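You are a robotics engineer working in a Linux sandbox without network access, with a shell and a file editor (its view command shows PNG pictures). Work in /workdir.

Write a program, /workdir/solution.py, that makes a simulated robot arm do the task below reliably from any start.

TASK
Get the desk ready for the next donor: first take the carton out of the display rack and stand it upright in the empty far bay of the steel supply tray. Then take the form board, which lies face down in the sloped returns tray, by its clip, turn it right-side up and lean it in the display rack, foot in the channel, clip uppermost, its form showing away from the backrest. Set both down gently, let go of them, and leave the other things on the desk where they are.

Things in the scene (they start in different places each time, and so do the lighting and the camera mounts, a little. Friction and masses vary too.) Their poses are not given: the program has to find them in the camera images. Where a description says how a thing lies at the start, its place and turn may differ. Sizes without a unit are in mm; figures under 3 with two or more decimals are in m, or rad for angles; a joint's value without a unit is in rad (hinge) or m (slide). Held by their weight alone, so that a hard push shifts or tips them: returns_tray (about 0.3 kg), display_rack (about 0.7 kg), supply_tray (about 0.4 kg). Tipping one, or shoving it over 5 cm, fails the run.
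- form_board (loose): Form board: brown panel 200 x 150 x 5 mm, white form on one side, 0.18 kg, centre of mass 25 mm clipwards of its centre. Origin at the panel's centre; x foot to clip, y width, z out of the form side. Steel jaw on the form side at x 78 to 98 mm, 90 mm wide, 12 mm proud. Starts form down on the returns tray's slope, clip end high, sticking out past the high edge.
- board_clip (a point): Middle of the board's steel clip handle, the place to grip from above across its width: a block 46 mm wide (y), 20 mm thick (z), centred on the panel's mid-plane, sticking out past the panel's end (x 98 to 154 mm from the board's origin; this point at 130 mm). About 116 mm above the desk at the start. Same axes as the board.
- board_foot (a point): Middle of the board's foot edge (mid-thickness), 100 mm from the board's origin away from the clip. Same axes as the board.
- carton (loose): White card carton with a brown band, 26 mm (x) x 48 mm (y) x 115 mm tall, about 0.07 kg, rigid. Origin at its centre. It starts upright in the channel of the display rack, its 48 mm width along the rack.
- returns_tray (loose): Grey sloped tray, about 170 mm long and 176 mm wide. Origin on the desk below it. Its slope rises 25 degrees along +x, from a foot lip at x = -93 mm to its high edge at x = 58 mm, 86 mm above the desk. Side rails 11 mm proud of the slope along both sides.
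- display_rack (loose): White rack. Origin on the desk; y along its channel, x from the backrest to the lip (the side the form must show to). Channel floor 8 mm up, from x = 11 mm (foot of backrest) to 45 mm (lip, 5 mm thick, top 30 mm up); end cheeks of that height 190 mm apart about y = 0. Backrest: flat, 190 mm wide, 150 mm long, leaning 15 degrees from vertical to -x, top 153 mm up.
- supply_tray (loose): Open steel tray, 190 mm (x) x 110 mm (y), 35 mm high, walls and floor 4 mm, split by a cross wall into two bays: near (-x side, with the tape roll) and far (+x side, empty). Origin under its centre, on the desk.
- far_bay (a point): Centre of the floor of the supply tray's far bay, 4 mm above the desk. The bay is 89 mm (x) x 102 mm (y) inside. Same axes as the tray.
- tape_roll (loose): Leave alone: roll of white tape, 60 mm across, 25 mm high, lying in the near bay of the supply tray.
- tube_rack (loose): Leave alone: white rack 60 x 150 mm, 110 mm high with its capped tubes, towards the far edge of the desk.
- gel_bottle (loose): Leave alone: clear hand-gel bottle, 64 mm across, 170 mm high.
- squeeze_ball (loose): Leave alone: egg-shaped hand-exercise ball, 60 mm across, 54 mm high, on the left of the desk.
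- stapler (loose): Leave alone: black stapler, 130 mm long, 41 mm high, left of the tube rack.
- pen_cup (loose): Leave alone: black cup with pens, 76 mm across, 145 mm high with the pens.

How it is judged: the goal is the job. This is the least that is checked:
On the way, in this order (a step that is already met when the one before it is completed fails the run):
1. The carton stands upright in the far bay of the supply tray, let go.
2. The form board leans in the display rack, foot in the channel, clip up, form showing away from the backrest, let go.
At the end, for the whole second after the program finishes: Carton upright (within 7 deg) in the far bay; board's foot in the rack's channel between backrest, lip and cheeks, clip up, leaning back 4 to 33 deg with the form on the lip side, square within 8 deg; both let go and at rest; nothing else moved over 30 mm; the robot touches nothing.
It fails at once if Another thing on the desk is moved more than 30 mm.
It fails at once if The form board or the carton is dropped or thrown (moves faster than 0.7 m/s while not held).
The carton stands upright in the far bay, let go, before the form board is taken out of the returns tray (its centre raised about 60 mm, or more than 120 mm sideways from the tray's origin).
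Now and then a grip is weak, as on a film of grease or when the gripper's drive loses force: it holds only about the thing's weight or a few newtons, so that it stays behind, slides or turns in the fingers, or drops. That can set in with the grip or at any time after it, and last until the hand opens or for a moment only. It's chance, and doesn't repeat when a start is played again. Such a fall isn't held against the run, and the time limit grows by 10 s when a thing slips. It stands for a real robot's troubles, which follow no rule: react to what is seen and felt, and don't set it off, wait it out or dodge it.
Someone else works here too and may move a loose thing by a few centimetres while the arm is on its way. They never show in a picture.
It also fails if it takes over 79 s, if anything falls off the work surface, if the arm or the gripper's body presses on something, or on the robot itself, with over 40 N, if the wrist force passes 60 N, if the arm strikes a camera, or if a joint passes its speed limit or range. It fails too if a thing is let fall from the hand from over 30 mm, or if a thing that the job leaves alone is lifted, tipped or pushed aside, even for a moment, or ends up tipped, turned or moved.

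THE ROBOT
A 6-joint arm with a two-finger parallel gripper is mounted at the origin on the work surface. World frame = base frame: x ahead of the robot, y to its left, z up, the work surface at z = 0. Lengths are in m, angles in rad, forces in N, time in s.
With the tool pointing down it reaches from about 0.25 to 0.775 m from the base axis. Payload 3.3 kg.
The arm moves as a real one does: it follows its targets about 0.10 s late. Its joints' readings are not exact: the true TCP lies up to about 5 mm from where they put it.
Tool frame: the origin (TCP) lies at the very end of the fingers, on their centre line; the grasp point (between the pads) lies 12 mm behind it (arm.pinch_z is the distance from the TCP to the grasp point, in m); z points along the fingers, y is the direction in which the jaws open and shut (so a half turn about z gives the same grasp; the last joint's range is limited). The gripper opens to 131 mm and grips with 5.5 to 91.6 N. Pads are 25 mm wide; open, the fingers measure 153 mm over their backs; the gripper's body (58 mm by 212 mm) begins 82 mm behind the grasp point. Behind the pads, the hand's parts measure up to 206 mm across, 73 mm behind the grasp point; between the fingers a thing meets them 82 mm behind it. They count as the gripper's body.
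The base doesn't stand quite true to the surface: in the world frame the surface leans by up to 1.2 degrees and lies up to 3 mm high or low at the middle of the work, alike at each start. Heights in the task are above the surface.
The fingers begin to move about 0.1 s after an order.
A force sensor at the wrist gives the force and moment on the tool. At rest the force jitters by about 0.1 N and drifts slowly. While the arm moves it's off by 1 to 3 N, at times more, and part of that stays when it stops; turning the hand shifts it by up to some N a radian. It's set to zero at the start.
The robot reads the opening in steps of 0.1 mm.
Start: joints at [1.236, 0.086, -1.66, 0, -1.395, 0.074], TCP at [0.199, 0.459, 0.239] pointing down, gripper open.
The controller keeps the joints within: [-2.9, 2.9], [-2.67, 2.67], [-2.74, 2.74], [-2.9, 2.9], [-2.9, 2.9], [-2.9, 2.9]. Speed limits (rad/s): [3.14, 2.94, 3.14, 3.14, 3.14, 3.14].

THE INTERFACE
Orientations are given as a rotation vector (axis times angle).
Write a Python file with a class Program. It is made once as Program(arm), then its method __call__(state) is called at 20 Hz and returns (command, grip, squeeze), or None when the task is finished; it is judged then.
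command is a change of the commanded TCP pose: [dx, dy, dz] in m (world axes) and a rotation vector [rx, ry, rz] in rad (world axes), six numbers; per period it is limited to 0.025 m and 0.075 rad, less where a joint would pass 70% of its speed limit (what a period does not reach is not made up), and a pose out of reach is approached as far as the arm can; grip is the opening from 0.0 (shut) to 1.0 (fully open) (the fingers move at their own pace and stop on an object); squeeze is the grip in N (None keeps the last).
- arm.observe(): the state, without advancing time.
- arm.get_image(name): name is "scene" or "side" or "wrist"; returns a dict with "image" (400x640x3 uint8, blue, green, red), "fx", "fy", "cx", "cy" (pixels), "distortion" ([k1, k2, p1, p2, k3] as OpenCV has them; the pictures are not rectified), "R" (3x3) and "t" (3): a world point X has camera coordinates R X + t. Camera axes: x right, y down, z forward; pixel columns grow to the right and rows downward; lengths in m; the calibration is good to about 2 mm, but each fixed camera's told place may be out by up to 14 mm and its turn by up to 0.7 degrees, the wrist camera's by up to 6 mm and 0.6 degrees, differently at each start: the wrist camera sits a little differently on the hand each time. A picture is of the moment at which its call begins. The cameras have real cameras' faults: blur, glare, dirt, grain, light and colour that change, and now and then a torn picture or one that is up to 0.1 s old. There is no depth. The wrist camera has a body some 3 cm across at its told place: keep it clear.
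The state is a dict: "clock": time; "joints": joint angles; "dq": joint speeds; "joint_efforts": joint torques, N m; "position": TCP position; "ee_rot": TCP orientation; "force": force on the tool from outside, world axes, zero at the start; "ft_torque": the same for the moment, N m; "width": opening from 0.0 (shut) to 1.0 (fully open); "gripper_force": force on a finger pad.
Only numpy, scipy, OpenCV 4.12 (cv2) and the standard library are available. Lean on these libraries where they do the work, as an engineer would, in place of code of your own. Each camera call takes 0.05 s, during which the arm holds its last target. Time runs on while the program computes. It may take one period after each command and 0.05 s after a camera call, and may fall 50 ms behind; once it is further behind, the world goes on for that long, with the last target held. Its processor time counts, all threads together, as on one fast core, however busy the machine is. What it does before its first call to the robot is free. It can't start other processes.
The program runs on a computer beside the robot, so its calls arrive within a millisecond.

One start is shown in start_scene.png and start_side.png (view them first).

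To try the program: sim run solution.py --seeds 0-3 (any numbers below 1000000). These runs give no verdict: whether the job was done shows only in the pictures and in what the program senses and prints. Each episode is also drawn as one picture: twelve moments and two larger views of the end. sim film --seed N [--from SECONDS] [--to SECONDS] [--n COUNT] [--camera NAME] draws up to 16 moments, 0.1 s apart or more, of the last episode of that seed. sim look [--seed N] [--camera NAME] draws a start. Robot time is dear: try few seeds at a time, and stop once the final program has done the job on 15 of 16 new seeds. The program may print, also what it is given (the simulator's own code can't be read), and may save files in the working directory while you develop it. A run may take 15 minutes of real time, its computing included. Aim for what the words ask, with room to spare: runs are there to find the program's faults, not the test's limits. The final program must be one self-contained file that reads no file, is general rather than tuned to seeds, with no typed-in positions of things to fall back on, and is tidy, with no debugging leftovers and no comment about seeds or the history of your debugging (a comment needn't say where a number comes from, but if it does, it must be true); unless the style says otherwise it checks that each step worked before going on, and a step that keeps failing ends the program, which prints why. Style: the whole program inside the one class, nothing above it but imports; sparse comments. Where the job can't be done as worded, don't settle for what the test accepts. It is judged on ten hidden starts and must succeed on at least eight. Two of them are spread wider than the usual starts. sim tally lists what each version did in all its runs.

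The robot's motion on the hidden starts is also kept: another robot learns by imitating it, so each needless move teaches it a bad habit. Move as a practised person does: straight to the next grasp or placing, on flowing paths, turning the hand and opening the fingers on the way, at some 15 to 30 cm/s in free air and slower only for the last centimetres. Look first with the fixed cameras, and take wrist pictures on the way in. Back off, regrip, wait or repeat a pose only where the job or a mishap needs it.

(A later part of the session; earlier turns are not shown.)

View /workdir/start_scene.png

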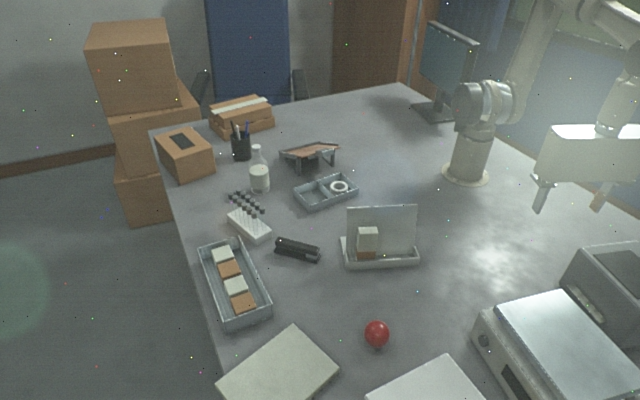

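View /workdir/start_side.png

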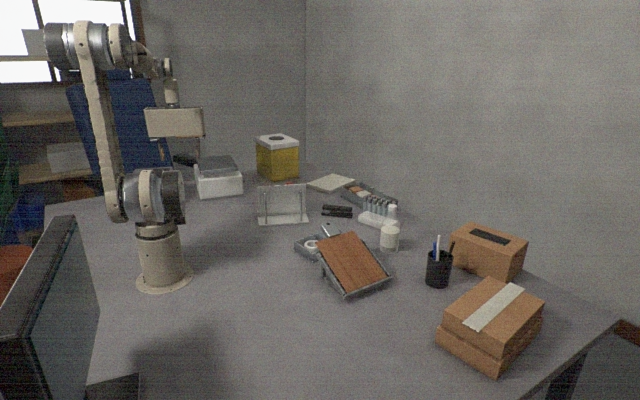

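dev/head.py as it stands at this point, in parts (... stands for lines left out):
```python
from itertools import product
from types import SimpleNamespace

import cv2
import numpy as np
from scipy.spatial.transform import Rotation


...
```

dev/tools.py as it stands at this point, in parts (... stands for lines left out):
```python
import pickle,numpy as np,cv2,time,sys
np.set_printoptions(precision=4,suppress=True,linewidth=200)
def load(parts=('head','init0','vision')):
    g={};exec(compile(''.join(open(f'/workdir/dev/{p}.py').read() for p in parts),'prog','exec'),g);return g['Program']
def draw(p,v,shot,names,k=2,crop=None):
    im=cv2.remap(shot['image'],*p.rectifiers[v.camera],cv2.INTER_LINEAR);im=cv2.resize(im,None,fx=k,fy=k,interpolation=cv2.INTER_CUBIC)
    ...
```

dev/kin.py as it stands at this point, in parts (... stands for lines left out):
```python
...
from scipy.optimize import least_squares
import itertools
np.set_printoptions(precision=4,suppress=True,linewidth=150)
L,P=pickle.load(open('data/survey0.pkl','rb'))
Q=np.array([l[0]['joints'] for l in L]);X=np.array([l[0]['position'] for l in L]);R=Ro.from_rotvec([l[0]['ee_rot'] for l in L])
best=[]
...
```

```bash
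cd /workdir; python3 - <<'E'
s=open('dev/vision.py').read()
def rep(a,b):
    global s
    assert s.count(a)==1,a
    s=s.replace(a,b)
rep('(-50, 50, -100','(-65, 50, -100');rep('(-6, 0, -95','(-5, 0, -95');rep('(5, 45, 95','(11, 45, 95')
rep('[(-38, y, 8), (-31, y, 130)]','[(-52, y, 8), (-32, y, 135)]')
rep('''[(-167, 0, -88, 88, -5, 0, slope), (-172, -167, -88, 88, -5, 16, slope)]
                + [(-167, 0, 84 * s, 88 * s''','''[(-167, 0, -86, 86, -4, 0, slope), (-171, -167, -86, 86, -4, 16, slope)]
                + [(-167, 0, 82 * s, 86 * s''')
rep('-81, -51','-79, -51');s=s.replace('[-76, -66, -56]','[-74, -65, -56]')
rep('''[(12.5, 65.5, 0), (-12.5, 65.5, 0)], [(-12.5, 65.5, 0), (-12.5, 65.5, -30)],
                    [(12.5, 67.5, -3), (12.5, 67.5, -48)], [(12.5, 71, -3), (12.5, 76.5, -75)],
                    [(29, 0, -116), (29, 40, -116)])], spacing=3),''','''[(11.8, 65.5, -5), (-13.2, 65.5, -5)], [(-13.2, 65.5, -5), (-10.7, 65.5, -30)],
                    [(11.8, 65.2, -7), (11.8, 64.3, -53)], [(11.8, 71, -7), (11.8, 75.8, -80)],
                    [(11.8, 66, -7), (11.8, 71, -7)], [(25.8, 0, -104.5), (25.8, 25, -104.5)])],
                spacing=3),''')
rep('(-29, 29, -106, 106, -165, -94), (-16, 16, -103, 103, -94, -85)','(-27, 27, -106, 106, -165, -101), (-23, 23, -103, 103, -101, -87)')
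rep('self.blank_hand(view)','self.blank(view, self.hand_parts(view.tool, width), 0.001)')
rep('''    def blank_hand(self, view):
        hand = self.merged(self.hand_parts(view.tool, view.width))
        P, _ = self.projection(view)
        for frame, half in zip(hand.frames, hand.halves):''','''    def blank(self, view, parts, margin):
        """Hides the given (shape, pose) parts from later searches in this view."""
        solid = self.merged(parts)
        P, _ = self.projection(view)
        view.blurred = {}
        for frame, half in zip(solid.frames, solid.halves):''')
rep('(half + 0.001)','(half + margin)')
rep('''    def fit(self, names, views, windows=(3.0, 2.2, 1.6, 1.2, 1.0, 1.0)):
        """Kalman update of things and cameras, with edges assigned softly in a shrinking window."""
        groups = []
''','''    def fit(self, names, views, guesses=()):
        """Kalman update of things and cameras, with edges assigned softly in a shrinking window."""
        mean, groups = np.zeros(len(self.covariance)), []
        for name, T in dict(guesses).items():
            mean[self.slot(name)] = self.difference(self.poses[name], T)
            self.poses[name] = T
''')
rep('in windows:','in (2.5, 2.0, 1.5, 1.2, 1.0, 1.0):');rep('prior.copy(), np.zeros(len(prior)), []','prior.copy(), prior @ mean, []')
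rep('''    @staticmethod
    def gap(A, B):
        cos = (np.trace(A[:3, :3].T @ B[:3, :3]) - 1) / 2
        return np.linalg.norm(A[:3, 3] - B[:3, 3]), np.arccos(np.clip(cos, -1, 1))
''','''    @staticmethod
    def difference(A, B):
        """The shift and turn that nudge B to A."""
        return np.r_[A[:3, 3] - B[:3, 3], Rotation.from_matrix(A[:3, :3] @ B[:3, :3].T).as_rotvec()]

    def differ(self, A, B, shift, turn):
        return bool((np.linalg.norm(self.difference(A, B).reshape(2, 3), axis=1) > (shift, turn)).any())
''')
rep('def measure_edges(self, name, view):','def measure_edges(self, name, view, T=None):')
rep('        T = self.where(name, view.tool)\n','        T = self.where(name, view.tool) if T is None else T\n')
rep('for n in self.TRACKED if n in self.poses]','for n in self.TRACKED if n in self.poses and n != name]')
rep('def support(self, name, views):','def support(self, name, views, T=None):')
rep('self.measure_edges(name, view) for view in views','self.measure_edges(name, view, T) for view in views')
rep('''    def where(self''','''    def loosen(self, name, sigma):
        self.covariance[self.slot(name), self.slot(name)] += np.diag(np.square(sigma))

    def where(self''')
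rep('''        self.poses["wrist"] = self.pose(-best @ view.told[:3, :3])
        self.fit(["fingers"], [view])''','''        self.fit(["fingers"], [view], {"wrist": self.pose(-best @ view.told[:3, :3])})''')
s=s[:s.index('    def survey')]+'''    def survey(self, views):
        """Finds everything on the desk in the fixed cameras, the plainest things first."""
        self.dbg = {}
        desk = self.grid(np.arange(0.15, 0.88, 0.016), np.arange(-0.56, 0.57, 0.016))
        reachable = desk[np.abs(np.hypot(*desk.T[:2]) - 0.52) < 0.28]

        def find(name, places, turn=0.0, base=np.eye(4), **options):
            poses = [self.level(yaw) @ base for yaw in np.arange(0, turn + 1e-6, np.pi / 14)]
            self.dbg[name], self.poses[name] = self.search_desk(name, views, poses, places, **options)[0]
            if name in self.TRACKED:
                self.believe(name, self.poses[name], self.STANDING)

        def explain(*names):
            for view in views:
                self.blank(view, [(self.solids[n], self.poses[n]) for n in names], 0.004)

        find("board", reachable, 6.2, self.board_in_returns)
        self.believe("returns", self.poses["board"] @ np.linalg.inv(self.board_in_returns),
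                     self.STANDING)
        self.fit(["board"], views)
        explain("board", "returns")
        find("rack", reachable, 6.2, keep=6)
        self.fit(["rack", "board"], views,
                 {"returns": self.poses["board"] @ np.linalg.inv(self.board_in_returns)})

        T = self.poses["rack"] @ self.pose((0.028, 0, 0.108))
        shifts = np.outer(self.spread(0.072, 0.002), T[:3, 1])
        scores = self.scores("carton", [max(views, key=lambda v: v.told[:3, 3] @ T[:3, 0])],
                             [T], shifts, 0.003, 200)
        self.believe("carton", self.nudged(T, shifts[scores.argmax()]), self.STANDING)
        explain("rack", "carton")

        find("tape", np.r_[reachable, reachable + (0.008, 0.008, 0)], base=self.pose((0, 0, 0.004)),
             grain=0.011, keep=8)
        steps = self.spread(0.07, 0.007)
        around = self.grid(steps, steps)
        around = around[np.abs(np.linalg.norm(around, axis=1) - 0.048) < 0.022]
        find("tray", around + self.poses["tape"][:3, 3] * (1, 1, 0), 3.1, grain=0.008)
        if (self.poses["tape"] - self.poses["tray"])[:3, 3] @ self.poses["tray"][:3, 0] > 0:
            self.poses["tray"] = self.poses["tray"] @ self.pose(rotvec=(0, 0, np.pi))
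        self.fit(self.TRACKED, views)
        explain("tray")

        for name, turn in (("cup", 0), ("stapler", 3.1), ("ball", 0), ("tubes", 3.1), ("bottle", 0)):
            find(name, desk, turn, keep=2)
            explain(name)
        return [name for name in ("rack", "tray", "carton", "board")
                if self.support(name, views)[0] < 0.55]

'''
rep('(ring * 15 + (0, 0, 27), -1, 0)','(ring * 15 + (0, 0, 27), -3, 0)')
open('dev/vision.py','w').write(s)
E
cat > dev/init.py <<'E'
    EDGE_NOISE = 2.0  # pixels
    PICTURE_JITTER = np.array([0.0007] * 3 + [0.001] * 3)
    STANDING = (0.015, 0.015, 0.005, 0.012, 0.012, 0.1)
    TUMBLED = (0.012, 0.012, 0.01, 0.12, 0.12, 0.12)
    GRIPPED = (0.001, 0.0005, 0.001, 0.005, 0.01, 0.005)
    DRIFT = (0.0007, 0.0007, 0.0005, 0.001, 0.001, 0.003)

    RIDERS = {"rack": "carton", "board": "returns", "tray": "tape"}
    HOLDERS = {"carton": "tray", "board": "rack"}
    FOOT = {"carton": 0.100, "board": 0.230}  # below the grip
    SQUEEZE = {"carton": 25.0, "board": 80.0}
    SPANS = {"carton": {0: 0.048, 1: 0.026, 2: 0.048, 3: 0.026},  # by quarter turns of the hand
             "board": {0: 0.046, 2: 0.046}}

    JOINT_RANGE = np.array([2.9, 2.67, 2.74, 2.9, 2.9, 2.9])
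    SPEED, TURN_RATE, JOINT_RATE, ACCELERATION, CREEP = 0.28, 0.95, 1.35, 0.7, 0.02
    ATTEMPTS = 4

    class Mishap(Exception):
        """A step did not work."""

    class Slip(Mishap):
        """The thing in the hand has shifted."""

    def __init__(self, arm):
        cv2.setNumThreads(1)
        self.arm = arm
        self.build_shapes()
        self.rectifiers, self.mount, self.first_views = {}, None, []
        self.poses = {"fingers": np.eye(4)}
        self.covariance = np.eye(6 * len(self.CAMERAS + self.TRACKED))
        for camera in self.CAMERAS:
            self.believe(camera, np.eye(4), [0.003 if camera == "wrist" else 0.007] * 3 + [0.006] * 3)
        self.sighted = {}  # when the wrist camera last saw each thing
        self.strayed = set()  # things no longer where they started
        self.held, self.span, self.cameras_aligned = None, 0.0, False
        self.opening, self.squeeze = self.OPENING, 20.0
        self.forces = []
        self.steps = self.run()

    def __call__(self, state):
        self.sense(state)
        self.forces = self.forces[-11:] + [np.array(state["force"])]
        return next(self.steps, None)

    def sense(self, state):
        self.state, self.now = state, state["clock"]
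        self.tool = self.pose(state["position"], state["ee_rot"])
        self.width = state["width"] * self.OPENING

E
cat > dev/task.py <<'E'
    # ---------------------------------------------------------------- the job

    def run(self):
        self.target = self.coordinates(self.tool)
        try:
            self.first_look()
            for name in ("carton", "board"):
                yield from self.transfer(name)
            print("Done: the carton stands in the far bay and the board leans in the rack.")
        except self.Mishap as mishap:
            print(f"Stopped: {mishap}.")

    def first_look(self):
        self.calibrate_wrist(self.picture("wrist"))
        for attempt in range(3):
            self.first_views = [self.picture(c, 2 + attempt) for c in ("scene", "side")]
            missing = self.survey(deepcopy(self.first_views))
            if not missing:
                return
        raise self.Mishap("could not find the " + " and the ".join(missing))

    def transfer(self, name):
        for _ in range(self.ATTEMPTS):
            try:
                yield from self.pick(name)
                yield from self.place(name)
                return
            except self.Mishap as mishap:
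                print(f"{self.now:.1f} s: {mishap}.")
            yield from self.recover(name)
            if self.in_place(name):
                yield from self.withdraw()
                return
        raise self.Mishap(f"the {name} is not in its place after {self.ATTEMPTS} attempts")

    def pick(self, name):
        grasp, self.span, end = self.choose_grasp(name)
        watched = ["rack", name] if name == "carton" and name not in self.strayed else [name]
        route = self.plan(end, self.backed_off(end, 0.09), grasping=name)
        self.opening = self.span + self.slack(name)
        yield from self.follow(route, lambda: self.poses[name] @ grasp, self.watch(watched), name)
        yield from self.grip(name)

    def grip(self, name):
        self.opening, self.squeeze = self.span + 0.004, self.SQUEEZE[name]
        yield from self.hold(2)
        if name == "board" and not self.cameras_aligned:
            self.align_cameras()
        self.opening = 0.0
        for _ in range(25):
            before = self.width
            yield from self.hold(1)
            if abs(self.width - before) < 0.0003 and self.state["gripper_force"] > 0.7 * self.squeeze:
                break
        else:
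            raise self.Mishap(f"the grip on the {name} is weak")
        if abs(self.width - self.span) > 0.005:
            raise self.Mishap(f"the fingers missed the {name}")
        # The jaws centre the thing and turn it square to themselves.
        T = np.linalg.inv(self.tool) @ self.poses[name]
        across = T[:3, np.abs(T[1, :3]).argmax()]
        self.source = self.poses[name]
        self.held = name
        self.believe(name, self.nudged(T, (0, -T[1, 3], 0),
                                       np.cross(across * np.sign(across[1]), (0, 1, 0))), self.GRIPPED)

    def place(self, name):
        for _ in range(6):
            try:
                yield from self.deliver(name)
                break
            except self.Slip as slip:
                print(f"{self.now:.1f} s: {slip}.")
            yield from self.measure_in_hand(name)
            if not self.differ(self.where(name), self.source, 0.07, 0.35):
                yield from self.put_back(name)
                raise self.Mishap(f"put the {name} back for a new grip")
        else:
            raise self.Mishap(f"the {name} keeps slipping")
        yield from self.release()
        self.strayed.add(name)
        if name == "board":
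            yield from self.withdraw()
        views = [self.picture(c) for c in (self.CAMERAS if name == "board" else ["wrist"])]
        if not (self.confirm(name, views) and self.in_place(name)):
            raise self.Mishap(f"the {name} did not stay in its place")

    def deliver(self, name):
        grasp = np.linalg.inv(self.poses[name])
        _, turn, end, above = self.choose_destination(name, grasp, self.target)
        yield from self.follow(
            self.plan(end, above),
            lambda: self.destination(name, turn)[0] @ np.linalg.inv(self.poses[name]),
            self.watch([self.HOLDERS[name]], fixed=name == "board"), landing=True)
        yield from self.touch_down()

    def put_back(self, name):
        T = self.nudged(self.source, 0.004 * self.UP) @ np.linalg.inv(self.poses[name])
        yield from self.follow(np.linspace(self.target, self.coordinates(T, self.target[3]), 30),
                               landing=True)
        yield from self.touch_down()
        yield from self.release()

    def touch_down(self):
        """Creeps down until the thing's support is felt, then takes the pressure off."""
        free = np.median(self.forces, 0)[2]
        for _ in range(round(0.025 / (self.CREEP * self.PERIOD))):
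            if self.forces[-1][2] - free > 2.5:
                yield from self.send(self.coordinates(self.tool, self.target[3]))
                return
            self.check_hold()
            yield from self.send(self.target - np.r_[self.UP, 0, 0, 0] * self.CREEP * self.PERIOD)
        print(f"{self.now:.1f} s: no touch was felt under the {self.held}.")

    def release(self):
        if self.held:
            name, T, self.held = self.held, self.where(self.held), None
            self.believe(name, T, (0.004, 0.004, 0.003, 0.03, 0.03, 0.03))
        self.opening = self.span + 0.03
        for _ in range(20):
            yield from self.hold(1)
            if self.width > self.span + 0.012:
                return

    def withdraw(self, distance=0.07):
        yield from self.follow(np.linspace(self.target, self.backed_off(self.target, distance), 30))

    def recover(self, name):
        """Frees the hand after a mishap and finds out where the thing is now."""
        yield from self.send(self.coordinates(self.tool, self.target[3]))
        was_held = self.held
        yield from self.release()
        yield from self.hold(6 if was_held else 1)
        guesses = [self.source, self.poses[name]] if was_held else [self.poses[name]]
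        for attempt in range(3):
            if self.relocate(name, guesses):
                return
            if self.target[2] < 0.25:
                yield from self.withdraw()
        raise self.Mishap(f"the {name} is nowhere to be seen")

    def destination(self, name, turn):
        """The thing's pose just short of resting in its place, and upright above that place."""
        if name == "carton":
            foot = self.poses["tray"] @ self.pose((0.0465, 0, 0.004), (0, 0, turn * np.pi / 2))
            lean = 0.0
        else:
            foot, lean = self.poses["rack"] @ self.pose((0.028, 0, 0.008)), np.radians(19)
        upright = self.pose(self.FOOT[name] * self.UP)
        return (self.nudged(foot @ self.pose(rotvec=(0, -lean, 0)) @ upright, 0.004 * self.UP),
                self.nudged(foot @ upright, 0.08 * self.UP))

    def in_place(self, name):
        T = np.linalg.inv(self.poses[self.HOLDERS[name]]) @ self.poses[name]
        foot = self.apply(T, -self.FOOT[name] * self.UP)
        if name == "carton":
            return (np.abs(foot - (0.0465, 0, 0.004)) < (0.035, 0.04, 0.014)).all() and T[2, 2] > 0.99
        return ((np.abs(foot - (0.028, 0, 0.008)) < (0.022, 0.026, 0.013)).all()
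                and T[1, 1] > 0.99 and 0.15 < -T[0, 2] < 0.53)

    # ---------------------------------------------------------------- planning

    def coordinates(self, tool, near=None):
        """A tool pose as grasp point, yaw, pitch and roll; the last two are zero pointing down."""
        point = self.apply(tool, -self.arm.pinch_z * self.UP)
        angles = Rotation.from_matrix(tool[:3, :3] * (1, -1, -1)).as_euler("ZYX")
        near = np.arctan2(point[1], point[0]) if near is None else near
        angles[0] = near + self.wrapped(angles[0] - near)
        return np.r_[point, angles]

    def tool_frames(self, route):
        R = Rotation.from_euler("ZYX", route[..., 3:]).as_matrix() * (1, -1, -1)
        return route[..., :3] + self.arm.pinch_z * R[..., 2], R

    def backed_off(self, point, distance):
        return point - np.r_[self.tool_frames(point)[1][:, 2] * distance, 0, 0, 0]

    def joints_along(self, route):
        """Inverse kinematics, elbow up, and the distance from shoulder to wrist."""
        upper, fore = 0.3918, 0.4722
        tip, R = self.tool_frames(route)
        wrist = centre = tip - 0.3482 * R[..., 2] - 0.279 * self.UP
        for _ in range(4):  # the wrist's sideways offset depends on the joints themselves
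            radius, reach = np.hypot(*centre.T[:2]), np.linalg.norm(centre, axis=1)
            q1 = np.arctan2(centre[:, 1], centre[:, 0]) - np.arctan2(0.0135, radius)
            bend = np.arccos(np.clip((reach ** 2 - upper ** 2 - fore ** 2) / (2 * upper * fore), -1, 1))
            q2 = (np.arctan2(radius, centre[:, 2])
                  - np.arctan2(fore * np.sin(bend), upper + fore * np.cos(bend)))
            forearm = Rotation.from_euler("ZY", np.c_[q1, q2 + bend])
            M = forearm.inv().as_matrix() @ R
            q4 = np.arctan2(M[:, 1, 2], M[:, 0, 2])
            centre = wrist + 0.0504 * forearm.apply(np.c_[-np.sin(q4), np.cos(q4), 0 * q4])
        near = q1 - route[:, 3]
        q6 = near + self.wrapped(np.arctan2(-M[:, 2, 1], M[:, 2, 0]) - near)
        return np.c_[q1, q2, -bend, q4, -np.arccos(np.clip(M[:, 2, 2], -1, 1)), q6], reach

    def strain(self, route):
        """How far each pose lies outside the arm's comfortable range, roughly in metres."""
        joints, reach = self.joints_along(route)
        over = np.c_[np.abs(joints) - self.JOINT_RANGE + 0.15, np.abs(joints[:, 4] + 1.3) - 0.95]
        return np.maximum(np.c_[0.2 * over, reach - 0.835, 0.26 - reach], 0).max(1)

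    def slack(self, name):
        return 0.026 if name in self.strayed else 0.046

    def clearance(self, route, width, ignore=None, load=None):
        """Least distance, at each pose, from the hand and its load to the desk and all on it."""
        points = [self.apply(T, shape.points) for shape, T in self.hand_parts(np.eye(4), width)]
        if load:
            points.append(self.apply(self.poses[load], self.shapes[load].points[::4]))
        tip, R = self.tool_frames(route)
        points = tip[:, None] + np.concatenate(points) @ R.transpose(0, 2, 1)
        gaps = points[..., 2] - self.desk_height(points)
        low = gaps < 0.21
        things = self.merged([(solid, self.poses[n]) for n, solid in self.solids.items()
                              if n not in (ignore, load)])
        gaps[low] = np.minimum(gaps[low], self.distance(points[low], things))
        return gaps.min(1)

    def pose_costs(self, points, start, name, width):
        tilt = np.hypot(points[:, 4], points[:, 5])
        crowding = np.maximum(0.006 - self.clearance(points, width, name), 0)
        return (tilt ** 2 + 0.25 * np.abs(points[:, 3] - start[3])
                + 100 * self.strain(points) + 200 * crowding)

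    def choose_destination(self, name, grasp, start):
        turns = range(4 if name == "carton" else 1)
        ends, aboves = np.array([[self.coordinates(T @ grasp) for T in self.destination(name, turn)]
                                 for turn in turns]).transpose(1, 0, 2)
        aboves[:, 3] = ends[:, 3] + self.wrapped(aboves[:, 3] - ends[:, 3])
        costs = self.pose_costs(ends, start, name, 0.075) + 100 * self.strain(aboves)
        best = int(costs.argmin())
        return costs[best], best, ends[best], aboves[best]

    def choose_grasp(self, name):
        """The grasp that shares the tilt between picking and placing, within the arm's range."""
        T = self.poses[name]
        lift = max(0.019 - T[2, 3] + self.desk_height(T[:3, 3]), 0) * T[2, :3]
        options = []
        for (turn, span), angle in product(self.SPANS[name].items(), self.spread(1.5, 0.1)):
            grasp = (self.pose(lift, (0, 0, turn * np.pi / 2)) @ self.pose(rotvec=(0, angle, 0))
                     @ self.pose(-self.arm.pinch_z * self.UP, (np.pi, 0, 0)))
            if (T @ grasp)[2, 2] < -0.45:
                options.append((grasp, span, self.coordinates(T @ grasp)))
        best, least = None, 7.0
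        if options:
            ends = np.array([option[2] for option in options])
            costs = (self.pose_costs(ends, self.target, name, 0.048 + self.slack(name))
                     + 0.5 * ends[:, 4] ** 2)
            for i in np.argsort(costs):
                if costs[i] < least:
                    cost = costs[i] + self.choose_destination(name, options[i][0], ends[i])[0]
                    if cost < least:
                        best, least = options[i], cost
        if best is None:
            raise self.Mishap(f"the {name} lies where the hand cannot safely take it")
        return best

    def plan(self, end, above, grasping=None):
        """The lowest rounded arch from here to `end`, by way of `above`, that clears everything."""
        start, up = self.target, np.r_[self.UP, 0, 0, 0]
        if np.linalg.norm((end - start) * (1, 1, 0.15, 0.05, 0.05, 0.05)) < 0.014:
            return np.linspace(start, end, 30)
        u = np.linspace(0, 1, 24, endpoint=False)[:, None]
        routes = []
        for rise, fall in product((0, 0.04, 0.08, 0.12, 0.16, 0.2, 0.24), (0, 0.04, 0.08, 0.12, 0.16)):
            a = start + rise * up
            b = above + fall * up
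            leave, middle, arrive = start + 0.4 * (a - start), (a + b) / 2, (b + end) / 2
            routes.append(np.vstack([
                start + u[::2] * (leave - start),
                (1 - u) ** 2 * leave + 2 * u * (1 - u) * a + u ** 2 * middle,
                (1 - u) ** 2 * middle + 2 * u * (1 - u) * b + u ** 2 * arrive,
                arrive + u * (end - arrive), end]))
        routes.sort(key=lambda route: np.linalg.norm(np.diff(route[:, :3], axis=0), axis=1).sum())
        width = self.span + (self.slack(grasping) if grasping else 0)
        faults = []
        for route in routes:
            probe = route[::3]
            away = np.minimum(*(np.linalg.norm(probe[:, :3] - p[:3], axis=1) for p in (start, end)))
            wanted = np.minimum(0.25 * away - 0.005, 0.025)
            faults.append(np.maximum(wanted - self.clearance(probe, width, grasping, self.held), 0).sum()
                          + self.strain(probe).max())
            if faults[-1] < 0.002:
                break
        return routes[int(np.argmin(faults + 0.0001 * np.arange(len(faults))))]

    # ---------------------------------------------------------------- motion

    def send(self, point):
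        (p0, R0), (p1, R1) = self.tool_frames(self.target), self.tool_frames(point)
        turn = Rotation.from_matrix(R1 @ R0.T).as_rotvec()
        share = 1 / max(np.linalg.norm(p1 - p0) / 0.0245, np.linalg.norm(turn) / 0.074, 1)
        command = np.r_[p1 - p0, turn] * share
        tool = self.pose(p0)
        tool[:3, :3] = R0
        self.target = self.coordinates(self.nudged(tool, command[:3], command[3:]), point[3])
        yield command, self.opening / self.OPENING, self.squeeze

    def hold(self, periods):
        for _ in range(periods):
            yield from self.send(self.target)

    def timetable(self, route, final_speed):
        """Times for a route's points, within the speed limits and slow near its end."""
        moves = np.diff(route, axis=0)
        metres = np.linalg.norm(np.diff(self.tool_frames(route)[0], axis=0), axis=1)
        joints = np.abs(self.wrapped(np.diff(self.joints_along(route)[0], axis=0))).max(1)
        length = 1e-7 + np.maximum(metres, self.SPEED * np.maximum(
            np.linalg.norm(moves[:, 3:], axis=1) / self.TURN_RATE, joints / self.JOINT_RATE))
        heading = moves[:, :3] / length[:, None]
        bend = np.linalg.norm(np.diff(heading, axis=0), axis=1) * 2 / (length[1:] + length[:-1])
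        left = np.cumsum(length[::-1])[::-1][1:]
        speed = np.minimum(np.sqrt(1.2 * self.ACCELERATION / (bend + 1e-9)), 0.03 + 3.5 * left)
        speed = np.r_[0, np.minimum(speed, self.SPEED), final_speed]
        for v, ds in ((speed, length), (speed[::-1], length[::-1])):
            for i, step in enumerate(ds):
                v[i + 1] = min(v[i + 1], np.sqrt(v[i] ** 2 + 2 * self.ACCELERATION * step))
        return np.r_[0, np.cumsum(2 * length / (speed[1:] + speed[:-1]))]

    def follow(self, route, goal=None, watcher=None, needed=None, landing=False):
        """Runs along a route, bending its end towards `goal()` as the watcher refines that."""
        times = self.timetable(route, self.CREEP if landing else 0.0)
        route_at = interp1d(times, route, axis=0)
        t, pace, waited = 0.0, 1.0, 0.0
        eased, offset, lag = np.zeros((3, 6))
        rest, exposing, exposed = self.forces[-1], False, False
        while t < times[-1] or np.linalg.norm(lag) > 0.001:
            # A picture holds the arm for a period, which the steps on either side make up.
            dt = self.PERIOD * (1.5 if exposing or exposed else 1)
            left = np.linalg.norm(route[-1, :3] - route_at(t)[:3])
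            if goal:
                wanted = self.coordinates(goal(), route[-1, 3]) - route[-1]
                limit = dt * np.repeat((0.08, 0.3), 3)
                eased = eased + np.clip(0.5 * (wanted - eased), -limit, limit)
                offset = offset + 0.5 * (eased - offset)
                lag = (wanted - offset) * np.repeat((1, 0.1), 3)
            unseen = needed and 0.035 < left < 0.08 and self.now - self.sighted.get(needed, -9) > 0.8
            stall = unseen or np.linalg.norm(lag) > 0.004 + 0.25 * max(left - 0.04, 0)
            pace = np.clip(pace + (-0.3 if stall else 0.2), 0, 1)
            waited += dt * stall
            if waited > 2.0 and not self.held:
                raise self.Mishap(f"the wrist camera cannot make out the {needed}")
            t = min(t + pace * dt, times[-1])
            yield from self.send(route_at(t) + offset * min(2 * t / times[-1], 1) ** 2)
            self.check_hold()
            if landing and left < 0.012 and self.forces[-1][2] - np.median(self.forces, 0)[2] > 4:
                return
            if np.linalg.norm(self.forces[-1]) > np.linalg.norm(rest) + 14:
                yield from self.back_away()
            exposed = exposing
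            exposing = watcher is not None and (left > 0.015 or exposed) and next(watcher)

    def back_away(self):
        """Gives way to an unexpected contact and reports it."""
        push = np.r_[self.forces[-1] / np.linalg.norm(self.forces[-1]), 0, 0, 0]
        here = self.coordinates(self.tool, self.target[3])
        for distance in np.linspace(0.004, 0.016, 5):
            yield from self.send(here + distance * push)
        if self.held:
            raise self.Slip(f"the {self.held} met something on the way")
        raise self.Mishap("the hand met something on the way")

    def check_hold(self):
        if self.held and self.width < self.span - 0.008:
            raise self.Mishap(f"the {self.held} slipped out of the fingers")

    # ---------------------------------------------------------------- tracking

    def picture(self, camera, count=1):
        self.sense(self.arm.observe())
        return self.develop(camera, [self.arm.get_image(camera) for _ in range(count)], self.width)

    def watch(self, names, fixed=False):
        """Does one period's share of the looking; yields whether the next share takes a picture."""
        views = {}
        for camera in cycle(("wrist", "scene", "wrist", "side") if fixed else ("wrist",)):
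            while not (self.held or self.in_view(names[-1])):
                yield False
            yield True
            views[camera] = view = self.picture(camera)
            if camera == "wrist" and self.held:
                self.check_in_hand(view)
            for name in names:
                yield False
                if not fixed:
                    self.track(name, [view])
                elif camera != "wrist" and len(views) == 3:
                    self.track(name, [views["scene"], views["side"]])
            yield False

    def in_view(self, name):
        x, y, z = self.apply(np.linalg.inv(self.tool @ self.mount), self.poses[name][:3, 3])
        return abs(x) < 0.8 * z and -0.55 * z < y < 0.35 * z

    def track(self, name, views):
        """Updates a standing thing from new views, allowing that someone has moved it."""
        old, wrist = self.poses[name], views[0].camera == "wrist"
        if self.support(name, views)[1] < 35:
            return
        score, T = self.search_near(name, views, old, 0.004, 0.02, 0.002)
        far_score, far = self.search_near(name, views, old, 0.056, 0.2)
        if far_score > 1.1 * score + 0.02:
            T = far
        share, amount = self.support(name, views, T)
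        if share < 0.55 or amount < 35:
            return
        if self.differ(T, old, 0.007, 0.07) or wrist and name not in self.sighted:
            self.believe(name, T, self.TUMBLED if name in self.strayed else self.STANDING)
        self.loosen(name, self.DRIFT)
        self.fit([name], views, {name: T})
        rider = self.RIDERS.get(name)
        if rider and not self.strayed & {name, rider}:
            if rider not in self.sighted or self.differ(T, old, 0.007, 0.07):
                self.poses[rider] = self.poses[name] @ np.linalg.inv(old) @ self.poses[rider]
        if wrist:
            self.sighted[name] = self.now

    def align_cameras(self):
        """Corrects the fixed cameras so that they see things where the wrist camera found them."""
        views = [self.picture(camera) for camera in ("scene", "side")]
        names = ("rack", "tray", "board")
        shifts = np.array([(self.poses[n] - self.search_near(n, views, self.poses[n], 0.024, 0)[1])[:3, 3]
                           for n in names])
        shift = np.median(shifts, 0)
        self.fit([n for n, s in zip(names, shifts) if np.linalg.norm(s - shift) < 0.009], views,
                 {v.camera: self.nudged(self.poses[v.camera], shift @ v.told[:3, :3]) for v in views})
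        self.cameras_aligned = True

    def check_in_hand(self, view):
        name, axis = self.held, view.tool[:3, 1]
        T = self.where(name, view.tool)
        score, _ = self.search_near(name, [view], T, 0.001, 0, 0.001, axis)
        best, found = self.search_near(name, [view], T, 0.008, 0.3, 0.004, axis)
        self.dbg = (score, best, self.difference(found, T), self.support(name, [view]))

    def measure_in_hand(self, name):
        yield from self.hold(8)

    def confirm(self, name, views):
        """Refits a thing where it is thought to be; false if the pictures do not show it there."""
        self.fit([name], views, {name: self.search_near(name, views, self.poses[name], 0.008, 0, 0.004)[1]})
        return self.support(name, views)[0] > 0.55

    def relocate(self, name, guesses):
        return False

E
python3 - <<'E'
s=open('/workdir/dev/head.py').read()
s=s.replace('from itertools import product','from copy import deepcopy\nfrom itertools import cycle, product').replace('from scipy.sp','from scipy.interpolate import interp1d\nfrom scipy.sp')
open('/workdir/dev/head.py','w').write(s)
s=open('/workdir/dev/vision.py').read()
s=s.replace('''    @staticmethod
    def spread''','''    @staticmethod
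    def wrapped(angle):
        return (angle + np.pi) % (2 * np.pi) - np.pi

    @staticmethod
    def spread''')
open('/workdir/dev/vision.py','w').write(s)
E
cat dev/head.py dev/init.py dev/task.py dev/vision.py > solution.py; mkdir dev/old; mv dev/{head,init,init0,task,vision}.py dev/old
python3 - <<'E'
s=open('/workdir/dev/tools.py').read()
s=s.replace("''.join(open(f'/workdir/dev/{p}.py').read() for p in parts),'prog'","open('/workdir/solution.py').read(),'/workdir/solution.py'")
open('/workdir/dev/tools.py','w').write("import os;os.environ['OPENBLAS_NUM_THREADS']='1'\n"+s)
E
cat > dev/t3.py <<'E'
from tools import *
Pr=load();L,P=pickle.load(open('data/survey0.pkl','rb'))
class A: pinch_z=.0115
p=Pr(A);V=[];I=[]
W=np.array([p.coordinates(p.pose(l[0]['position'],l[0]['ee_rot'])) for l in L]);print('ik',np.abs(p.joints_along(W)[0]-[l[0]['joints'] for l in L]).max(0))
for i,(n,tag,st,c) in enumerate(P):
    p.sense(st);v=p.develop(n,[c],p.width);V.append(v)
    if i==2: p.calibrate_wrist(v);p.survey(V[:2])
    if i>2 and n=='wrist':
        t=time.process_time()
        N=('rack','carton','tray','board')
        for n in N: p.track(n,[v])
        t=time.process_time()-t
        print(i,tag,'%.3f'%t,*[desc(p.poses[n])+'%.2f/%d'%p.support(n,[v]) for n in N],p.poses['wrist'][:3,3]*1000)
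        if tag=='still' or i in(11,13,22): I.append(draw(p,v,c,p.TRACKED,1.5,(130,20,426,300)))
mont(I,3,'m4.png')
E
python3 dev/t1.py; python3 dev/t3.py
```

View /workdir/m4.png

```text
0 0.077 0.012 1.28 rack(371.7 217.5 1.5|74.6) tray(459.2 -43.5 -1.6|-5.9) returns(370.2 -305.2 -0.4|46.9) board 0.85 rack 0.53 tape 0.85 tray 0.31 cup 0.93 stapler 0.80 ball 3.04 tubes 0.53 bottle 0.32 [0.91, 0.81, 0.94, 0.85, 0.96]
     [-1.8094 -2.3125  0.4864] [0.0532 0.0157 0.3209] (np.float64(0.8938651016562751), np.float64(111.23372630573468))
1 0.076 0.011 1.29 rack(404.4 -202.0 -0.4|68.2) tray(465.9 16.3 -0.8|5.5) returns(557.6 245.4 -4.2|62.8) board 0.83 rack 0.69 tape 0.56 tray 0.41 cup 0.98 stapler 0.82 ball 1.08 tubes 0.60 bottle 0.42 [0.98, 0.9, 0.93, 0.68, 0.93]
     [ 2.8245 -1.0228 -0.4458] [0.1525 0.185  0.0311] (np.float64(0.8210303193356039), np.float64(110.2734967408224))
2 0.048 0.011 1.20 rack(578.2 351.8 1.3|61.1) tray(567.0 -71.3 -1.2|-3.5) returns(584.7 -267.3 -0.9|83.3) board 0.90 rack 0.56 tape 0.83 tray 0.35 cup 0.94 stapler 1.02 ball 1.66 tubes 0.59 bottle 0.53 [0.87, 0.87, 0.94, 0.96, 0.93]
     [-0.7219 -2.7523 -1.9923] [ 0.0338 -0.2842 -0.3578] (np.float64(0.8776179081543977), np.float64(110.05866930029659))
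3 0.057 0.011 1.16 rack(537.9 -375.8 1.7|62.5) tray(598.4 95.9 0.2|-6.4) returns(376.5 309.3 -0.8|94.8) board 0.92 rack 0.63 tape 0.80 tray 0.46 cup 0.99 stapler 0.90 ball 3.12 tubes 0.58 bottle 0.30 [0.97, 0.87, 0.97, 0.98, 0.94]
     [-0.2277  0.4507  1.8232] [-0.051  -0.0095  0.2367] (np.float64(0.9012462814026349), np.float64(110.89639836101752))
4 0.045 0.012 1.15 rack(413.7 298.9 1.0|64.6) tray(585.6 18.4 -1.7|9.3) returns(463.6 -348.5 0.5|50.0) board 0.79 rack 0.54 tape 0.99 tray 0.34 cup 0.95 stapler 1.02 ball 3.14 tubes 0.66 bottle 0.34 [0.86, 0.7, 0.91, 0.87, 0.95]
     [-0.467   3.0785 -4.1932] [ 0.038  -0.0145  0.1639] (np.float64(0.8832294425739939), np.float64(106.68652963408611))
5 0.046 0.011 1.21 rack(568.8 -325.5 2.1|62.3) tray(551.2 94.2 -0.6|0.4) returns(382.6 296.3 0.8|83.2) board 0.76 rack 0.60 tape 0.96 tray 0.43 cup 1.23 stapler 0.93 ball 2.73 tubes 0.68 bottle 0.20 [0.9, 0.86, 0.89, 0.95, 0.89]
     [-1.1035  4.8693 -1.7034] [-0.1294 -0.2048 -0.0632] (np.float64(0.8771271819689724), np.float64(107.34100114920196))
6 0.051 0.014 1.30 rack(550.9 327.8 -1.4|67.6) tray(492.6 -56.3 -0.9|0.6) returns(464.1 -296.6 -0.2|84.7) board 0.83 rack 0.73 tape 0.88 tray 0.48 cup 1.08 stapler 0.97 ball 1.60 tubes 0.62 bottle 0.34 [0.89, 0.88, 0.94, 0.82, 0.95]
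     [-1.8015  0.0007  3.307 ] [ 0.1848 -0.0885  0.0759] (np.float64(0.9078003000688977), np.float64(111.97613446712357))
7 0.048 0.012 1.23 rack(492.6 -380.7 0.1|77.4) tray(491.6 -19.8 -0.8|-5.0) returns(475.4 304.8 0.2|74.4) board 0.90 rack 0.55 tape 0.96 tray 0.61 cup 1.00 stapler 1.00 ball 1.58 tubes 0.67 bottle 0.37 [0.96, 0.88, 0.92, 0.91, 0.93]
     [0.8118 0.9553 0.9305] [0.2665 0.0052 0.1184] (np.float64(0.8979558653805515), np.float64(110.34584273483702))
8 0.050 0.012 1.27 rack(512.7 278.0 -4.0|69.0) tray(616.0 -120.9 -1.5|2.4) returns(452.3 -366.1 0.8|56.1) board 0.81 rack 0.54 tape 0.56 tray 0.24 cup 1.04 stapler 0.75 ball 1.63 tubes 0.53 bottle 0.40 [0.9, 0.79, 0.89, 0.91, 0.91]
     [ 1.7672 -0.6669  0.6337] [ 0.0208 -0.1938 -0.3211] (np.float64(0.8261032180733735), np.float64(110.69838294289005))
9 0.051 0.012 1.33 rack(407.5 -253.5 0.1|79.5) tray(643.8 -2.9 -2.9|-3.7) returns(551.1 208.3 -0.2|76.9) board 0.91 rack 0.52 tape 0.93 tray 0.33 cup 1.18 stapler 1.01 ball 1.31 tubes 0.68 bottle 0.57 [0.93, 0.91, 0.93, 0.93, 0.94]
     [-2.0499 -0.1383  1.4016] [-0.2083 -0.2474 -0.0829] (np.float64(0.8890036317717465), np.float64(110.84999703256719))
10 0.058 0.013 1.37 rack(589.0 314.1 0.1|78.1) tray(655.6 -18.9 -0.6|-4.6) returns(521.0 -320.3 -1.1|53.1) board 0.95 rack 0.54 tape 0.99 tray 0.52 cup 0.97 stapler 1.00 ball 1.50 tubes 0.67 bottle 0.35 [0.9, 0.92, 0.94, 0.89, 0.97]
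     [ 2.7594 -1.4824 -3.5058] [0.0382 0.1231 0.1262] (np.float64(0.9010454141691284), np.float64(108.72965762212766))
11 0.048 0.011 1.35 rack(494.7 155.9 -1.8|64.3) tray(530.7 -109.7 0.5|6.2) returns(533.6 -287.3 0.7|57.8) board 0.83 rack 0.62 tape 0.62 tray 0.30 cup 1.16 stapler 0.86 ball 1.78 tubes 0.53 bottle 0.26 [0.9, 0.89, 0.86, 0.99, 0.96]
     [-1.3906 -2.6006 -3.1633] [ 0.1274 -0.3476 -0.2341] (np.float64(0.9205272820431427), np.float64(109.4046339881633))
12 0.061 0.012 1.35 rack(526.2 -261.2 2.7|63.0) tray(470.3 65.7 0.2|0.6) returns(475.6 312.5 -1.2|52.7) board 0.78 rack 0.60 tape 0.75 tray 0.39 cup 1.18 stapler 0.91 ball 2.56 tubes 0.59 bottle 0.23 [0.92, 0.82, 0.81, 0.97, 0.72]
     [-0.3895  1.9183  3.2146] [ 0.0671  0.1193 -0.02  ] (np.float64(0.931401660927769), np.float64(111.16204481300451))
13 0.053 0.012 1.34 rack(453.8 -337.7 -0.1|60.2) tray(543.2 -125.5 -3.5|-4.6) returns(476.8 188.3 0.1|56.7) board 1.03 rack 0.59 tape 0.79 tray 0.37 cup 1.14 stapler 0.92 ball 1.77 tubes 0.68 bottle 0.45 [0.96, 0.88, 0.93, 0.93, 0.96]
     [-2.5334 -0.249   2.4208] [-0.0598 -0.3134 -0.1622] (np.float64(0.908906055622154), np.float64(111.49681288519562))
14 0.066 0.014 1.12 rack(380.3 -383.2 1.2|75.9) tray(649.2 76.1 -3.9|-0.0) returns(394.6 352.2 -0.1|75.9) board 0.85 rack 0.43 tape 0.79 tray 0.41 cup 1.21 stapler 1.00 ball 3.05 tubes 0.64 bottle 0.45 [0.91, 0.91, 0.91, 0.92, 0.93]
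     [-1.1738 -1.8107  0.0938] [ 0.0351 -0.0681  0.1075] (np.float64(0.9110792192741347), np.float64(110.81307884005554))
15 0.036 0.010 1.18 rack(485.6 190.1 -2.6|66.9) tray(452.8 -13.1 0.8|-3.9) returns(460.8 -172.7 -1.9|88.6) board 0.79 rack 0.56 tape 0.75 tray 0.24 cup 0.91 stapler 0.71 ball 1.63 tubes 0.78 bottle 0.40 [0.93, 0.88, 0.91, 0.89, 0.94]
     [4.1964 1.3544 2.464 ] [0.2411 0.152  0.0373] (np.float64(0.9049240232212845), np.float64(111.03421836653891))
ik [0.0002 0.001  0.0004 0.0001 0.0005 0.0004]
3 still 0.033 (384.1 226.2 5.3|74.8)0.75/164 (368.2 258.9 115.0|77.0)0.90/64 (459.4 -43.5 -1.5|-6.2)0.00/0 (447.8 -221.5 115.7|46.1)0.00/0 [-1.6975 -2.3299  0.6419]
4 still 0.033 (384.4 226.1 5.6|74.9)0.62/110 (368.5 258.9 115.0|76.7)0.99/74 (459.4 -43.5 -1.5|-6.2)0.00/0 (447.8 -221.5 115.7|46.1)0.00/0 [-1.8258 -2.301   0.6725]
5 still 0.049 (385.2 227.1 5.6|74.7)0.70/126 (369.2 259.6 114.9|76.8)0.79/111 (467.3 -47.4 -1.3|-6.9)0.81/66 (447.8 -221.5 115.7|46.1)0.00/0 [-1.2917 -2.3185  0.8056]
6 mov 0.051 (385.3 227.3 5.6|74.6)0.68/127 (369.3 259.6 114.7|76.8)0.81/111 (466.8 -48.4 -2.9|-6.7)0.81/69 (447.8 -221.5 115.7|46.1)0.00/0 [-1.1573 -2.2406  0.8234]
7 mov 0.057 (385.9 227.1 6.0|74.6)0.58/153 (369.4 259.4 115.0|77.1)0.80/108 (470.3 -45.0 2.3|-6.8)0.65/105 (447.8 -221.5 115.7|46.1)0.00/0 [-1.2362 -2.3004  0.9364]
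8 mov 0.061 (385.8 227.1 5.9|74.6)0.52/166 (369.7 258.7 115.4|77.1)0.68/108 (471.1 -43.4 4.4|-6.7)0.66/137 (447.8 -221.5 115.7|46.1)0.00/0 [-1.2565 -2.228   1.0273]
9 mov 0.065 (385.8 227.0 5.9|74.6)0.47/189 (369.7 258.6 115.4|77.1)0.66/107 (471.7 -42.3 6.2|-6.6)0.61/188 (447.8 -221.5 115.7|46.1)0.00/0 [-1.2881 -2.2157  1.0662]
10 mov 0.061 (385.9 227.0 5.8|74.6)0.30/205 (369.5 258.1 114.9|77.1)0.67/109 (471.7 -42.3 6.2|-6.6)0.58/202 (447.8 -221.5 115.7|46.1)0.00/0 [-1.1577 -2.2732  1.0327]
11 mov 0.054 (386.0 226.9 5.7|74.5)0.22/206 (369.4 257.7 114.3|77.0)0.68/113 (471.1 -43.5 6.2|-6.7)0.65/202 (447.8 -221.5 115.7|46.1)0.00/0 [-0.8755 -2.2987  1.0283]
12 mov 0.046 (385.9 227.0 5.9|74.5)0.26/169 (369.2 257.7 114.4|77.0)0.52/50 (471.1 -41.4 6.2|-6.7)0.62/207 (447.8 -221.5 115.7|46.1)0.00/0 [-1.0073 -2.3101  1.0135]
13 mov 0.038 (383.5 213.3 7.6|74.7)0.72/118 (366.8 243.6 116.2|77.2)0.00/0 (471.1 -41.0 5.8|-6.6)0.73/219 (447.8 -221.5 115.7|46.1)0.00/0 [-1.0228 -2.3819  1.0096]
14 mov 0.041 (383.7 213.3 7.8|74.6)0.82/81 (366.8 243.6 116.2|77.2)0.00/0 (471.1 -41.0 5.8|-6.6)0.68/212 (447.8 -221.5 115.7|46.1)0.00/0 [-1.0001 -2.39    1.0116]
15 mov 0.048 (384.0 213.7 7.9|74.6)0.92/55 (366.7 243.6 116.1|77.2)0.00/0 (471.3 -40.7 5.3|-6.6)0.69/211 (447.8 -221.5 115.7|46.1)0.00/0 [-1.1262 -2.3451  1.0186]
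16 mov 0.044 (384.2 213.9 7.9|74.5)0.91/55 (366.7 243.6 116.1|77.2)0.00/0 (471.3 -40.6 4.9|-6.5)0.70/211 (447.8 -221.5 115.7|46.1)0.00/0 [-1.2319 -2.2921  1.0327]
17 still 0.045 (384.3 214.0 7.9|74.5)0.92/55 (366.7 243.6 116.1|77.2)0.00/0 (471.4 -40.5 4.5|-6.5)0.72/212 (447.8 -221.5 115.7|46.1)0.00/0 [-1.3287 -2.2534  1.0426]
18 still 0.025 (384.3 213.9 7.8|74.5)0.03/20 (366.7 243.6 116.2|77.2)0.00/0 (471.5 -41.6 4.2|-6.5)0.78/180 (447.8 -221.5 115.7|46.1)0.00/0 [-1.2881 -2.4346  0.959 ]
19 still 0.054 (384.3 213.9 7.8|74.5)0.00/0 (366.7 243.6 116.1|77.2)0.00/0 (470.2 -50.0 2.0|-6.5)0.83/62 (461.2 -221.0 119.0|46.1)0.88/162 [-1.2983 -2.4259  0.9848]
20 mov 0.056 (384.3 214.0 7.9|74.5)0.00/0 (366.7 243.6 116.1|77.2)0.00/0 (470.3 -49.6 2.0|-6.6)0.64/56 (461.1 -220.8 119.1|46.0)0.83/163 [-1.254  -2.3487  1.0353]
21 mov 0.066 (384.3 213.9 7.9|74.5)0.00/0 (366.7 243.6 116.1|77.2)0.00/0 (470.4 -50.8 3.5|-6.7)0.79/43 (461.1 -220.8 119.4|46.0)0.85/167 [-1.2763 -2.3681  0.9903]
22 mov 0.061 (384.2 213.9 7.8|74.5)0.00/0 (366.6 243.5 116.1|77.2)0.00/0 (470.3 -50.1 1.9|-6.7)0.67/44 (461.0 -220.7 119.6|46.0)0.75/167 [-1.3189 -2.3746  1.0585]
23 mov 0.048 (384.2 213.8 7.8|74.5)0.00/0 (366.6 243.5 116.2|77.2)0.00/0 (470.2 -50.2 1.9|-6.7)0.44/60 (460.8 -221.1 119.5|46.2)0.68/145 [-1.2945 -2.3599  1.0133]
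24 mov 0.045 (384.2 213.7 7.9|74.5)0.00/0 (366.6 243.5 116.2|77.2)0.00/0 (470.2 -50.2 1.9|-6.7)0.60/67 (461.0 -221.9 119.2|46.4)0.75/136 [-1.2558 -2.3444  0.9689]
25 mov 0.038 (384.2 213.7 7.9|74.5)0.00/0 (366.6 243.4 116.3|77.2)0.00/0 (470.2 -50.3 1.9|-6.7)0.49/65 (460.7 -222.3 118.9|46.5)0.79/136 [-1.2556 -2.3339  0.9505]
26 still 0.045 (384.2 213.6 7.9|74.5)0.00/0 (366.6 243.4 116.3|77.2)0.00/0 (470.2 -50.3 1.9|-6.7)0.49/65 (460.5 -222.7 118.6|46.5)0.78/136 [-1.2637 -2.3253  0.9344]
29 still 0.083 (383.9 213.7 6.6|74.6)0.66/67 (366.6 243.7 116.5|77.3)0.00/0 (470.1 -49.8 2.1|-6.6)0.26/145 (459.9 -219.5 119.8|46.6)0.57/156 [-1.2522 -2.4686  0.5671]
30 still 0.043 (386.0 226.3 5.1|75.5)0.57/58 (368.0 254.5 115.2|78.1)0.85/44 (470.1 -49.8 2.0|-6.7)0.00/0 (459.9 -219.5 119.8|46.6)0.00/0 [-1.1958 -2.5395  0.5974]
```

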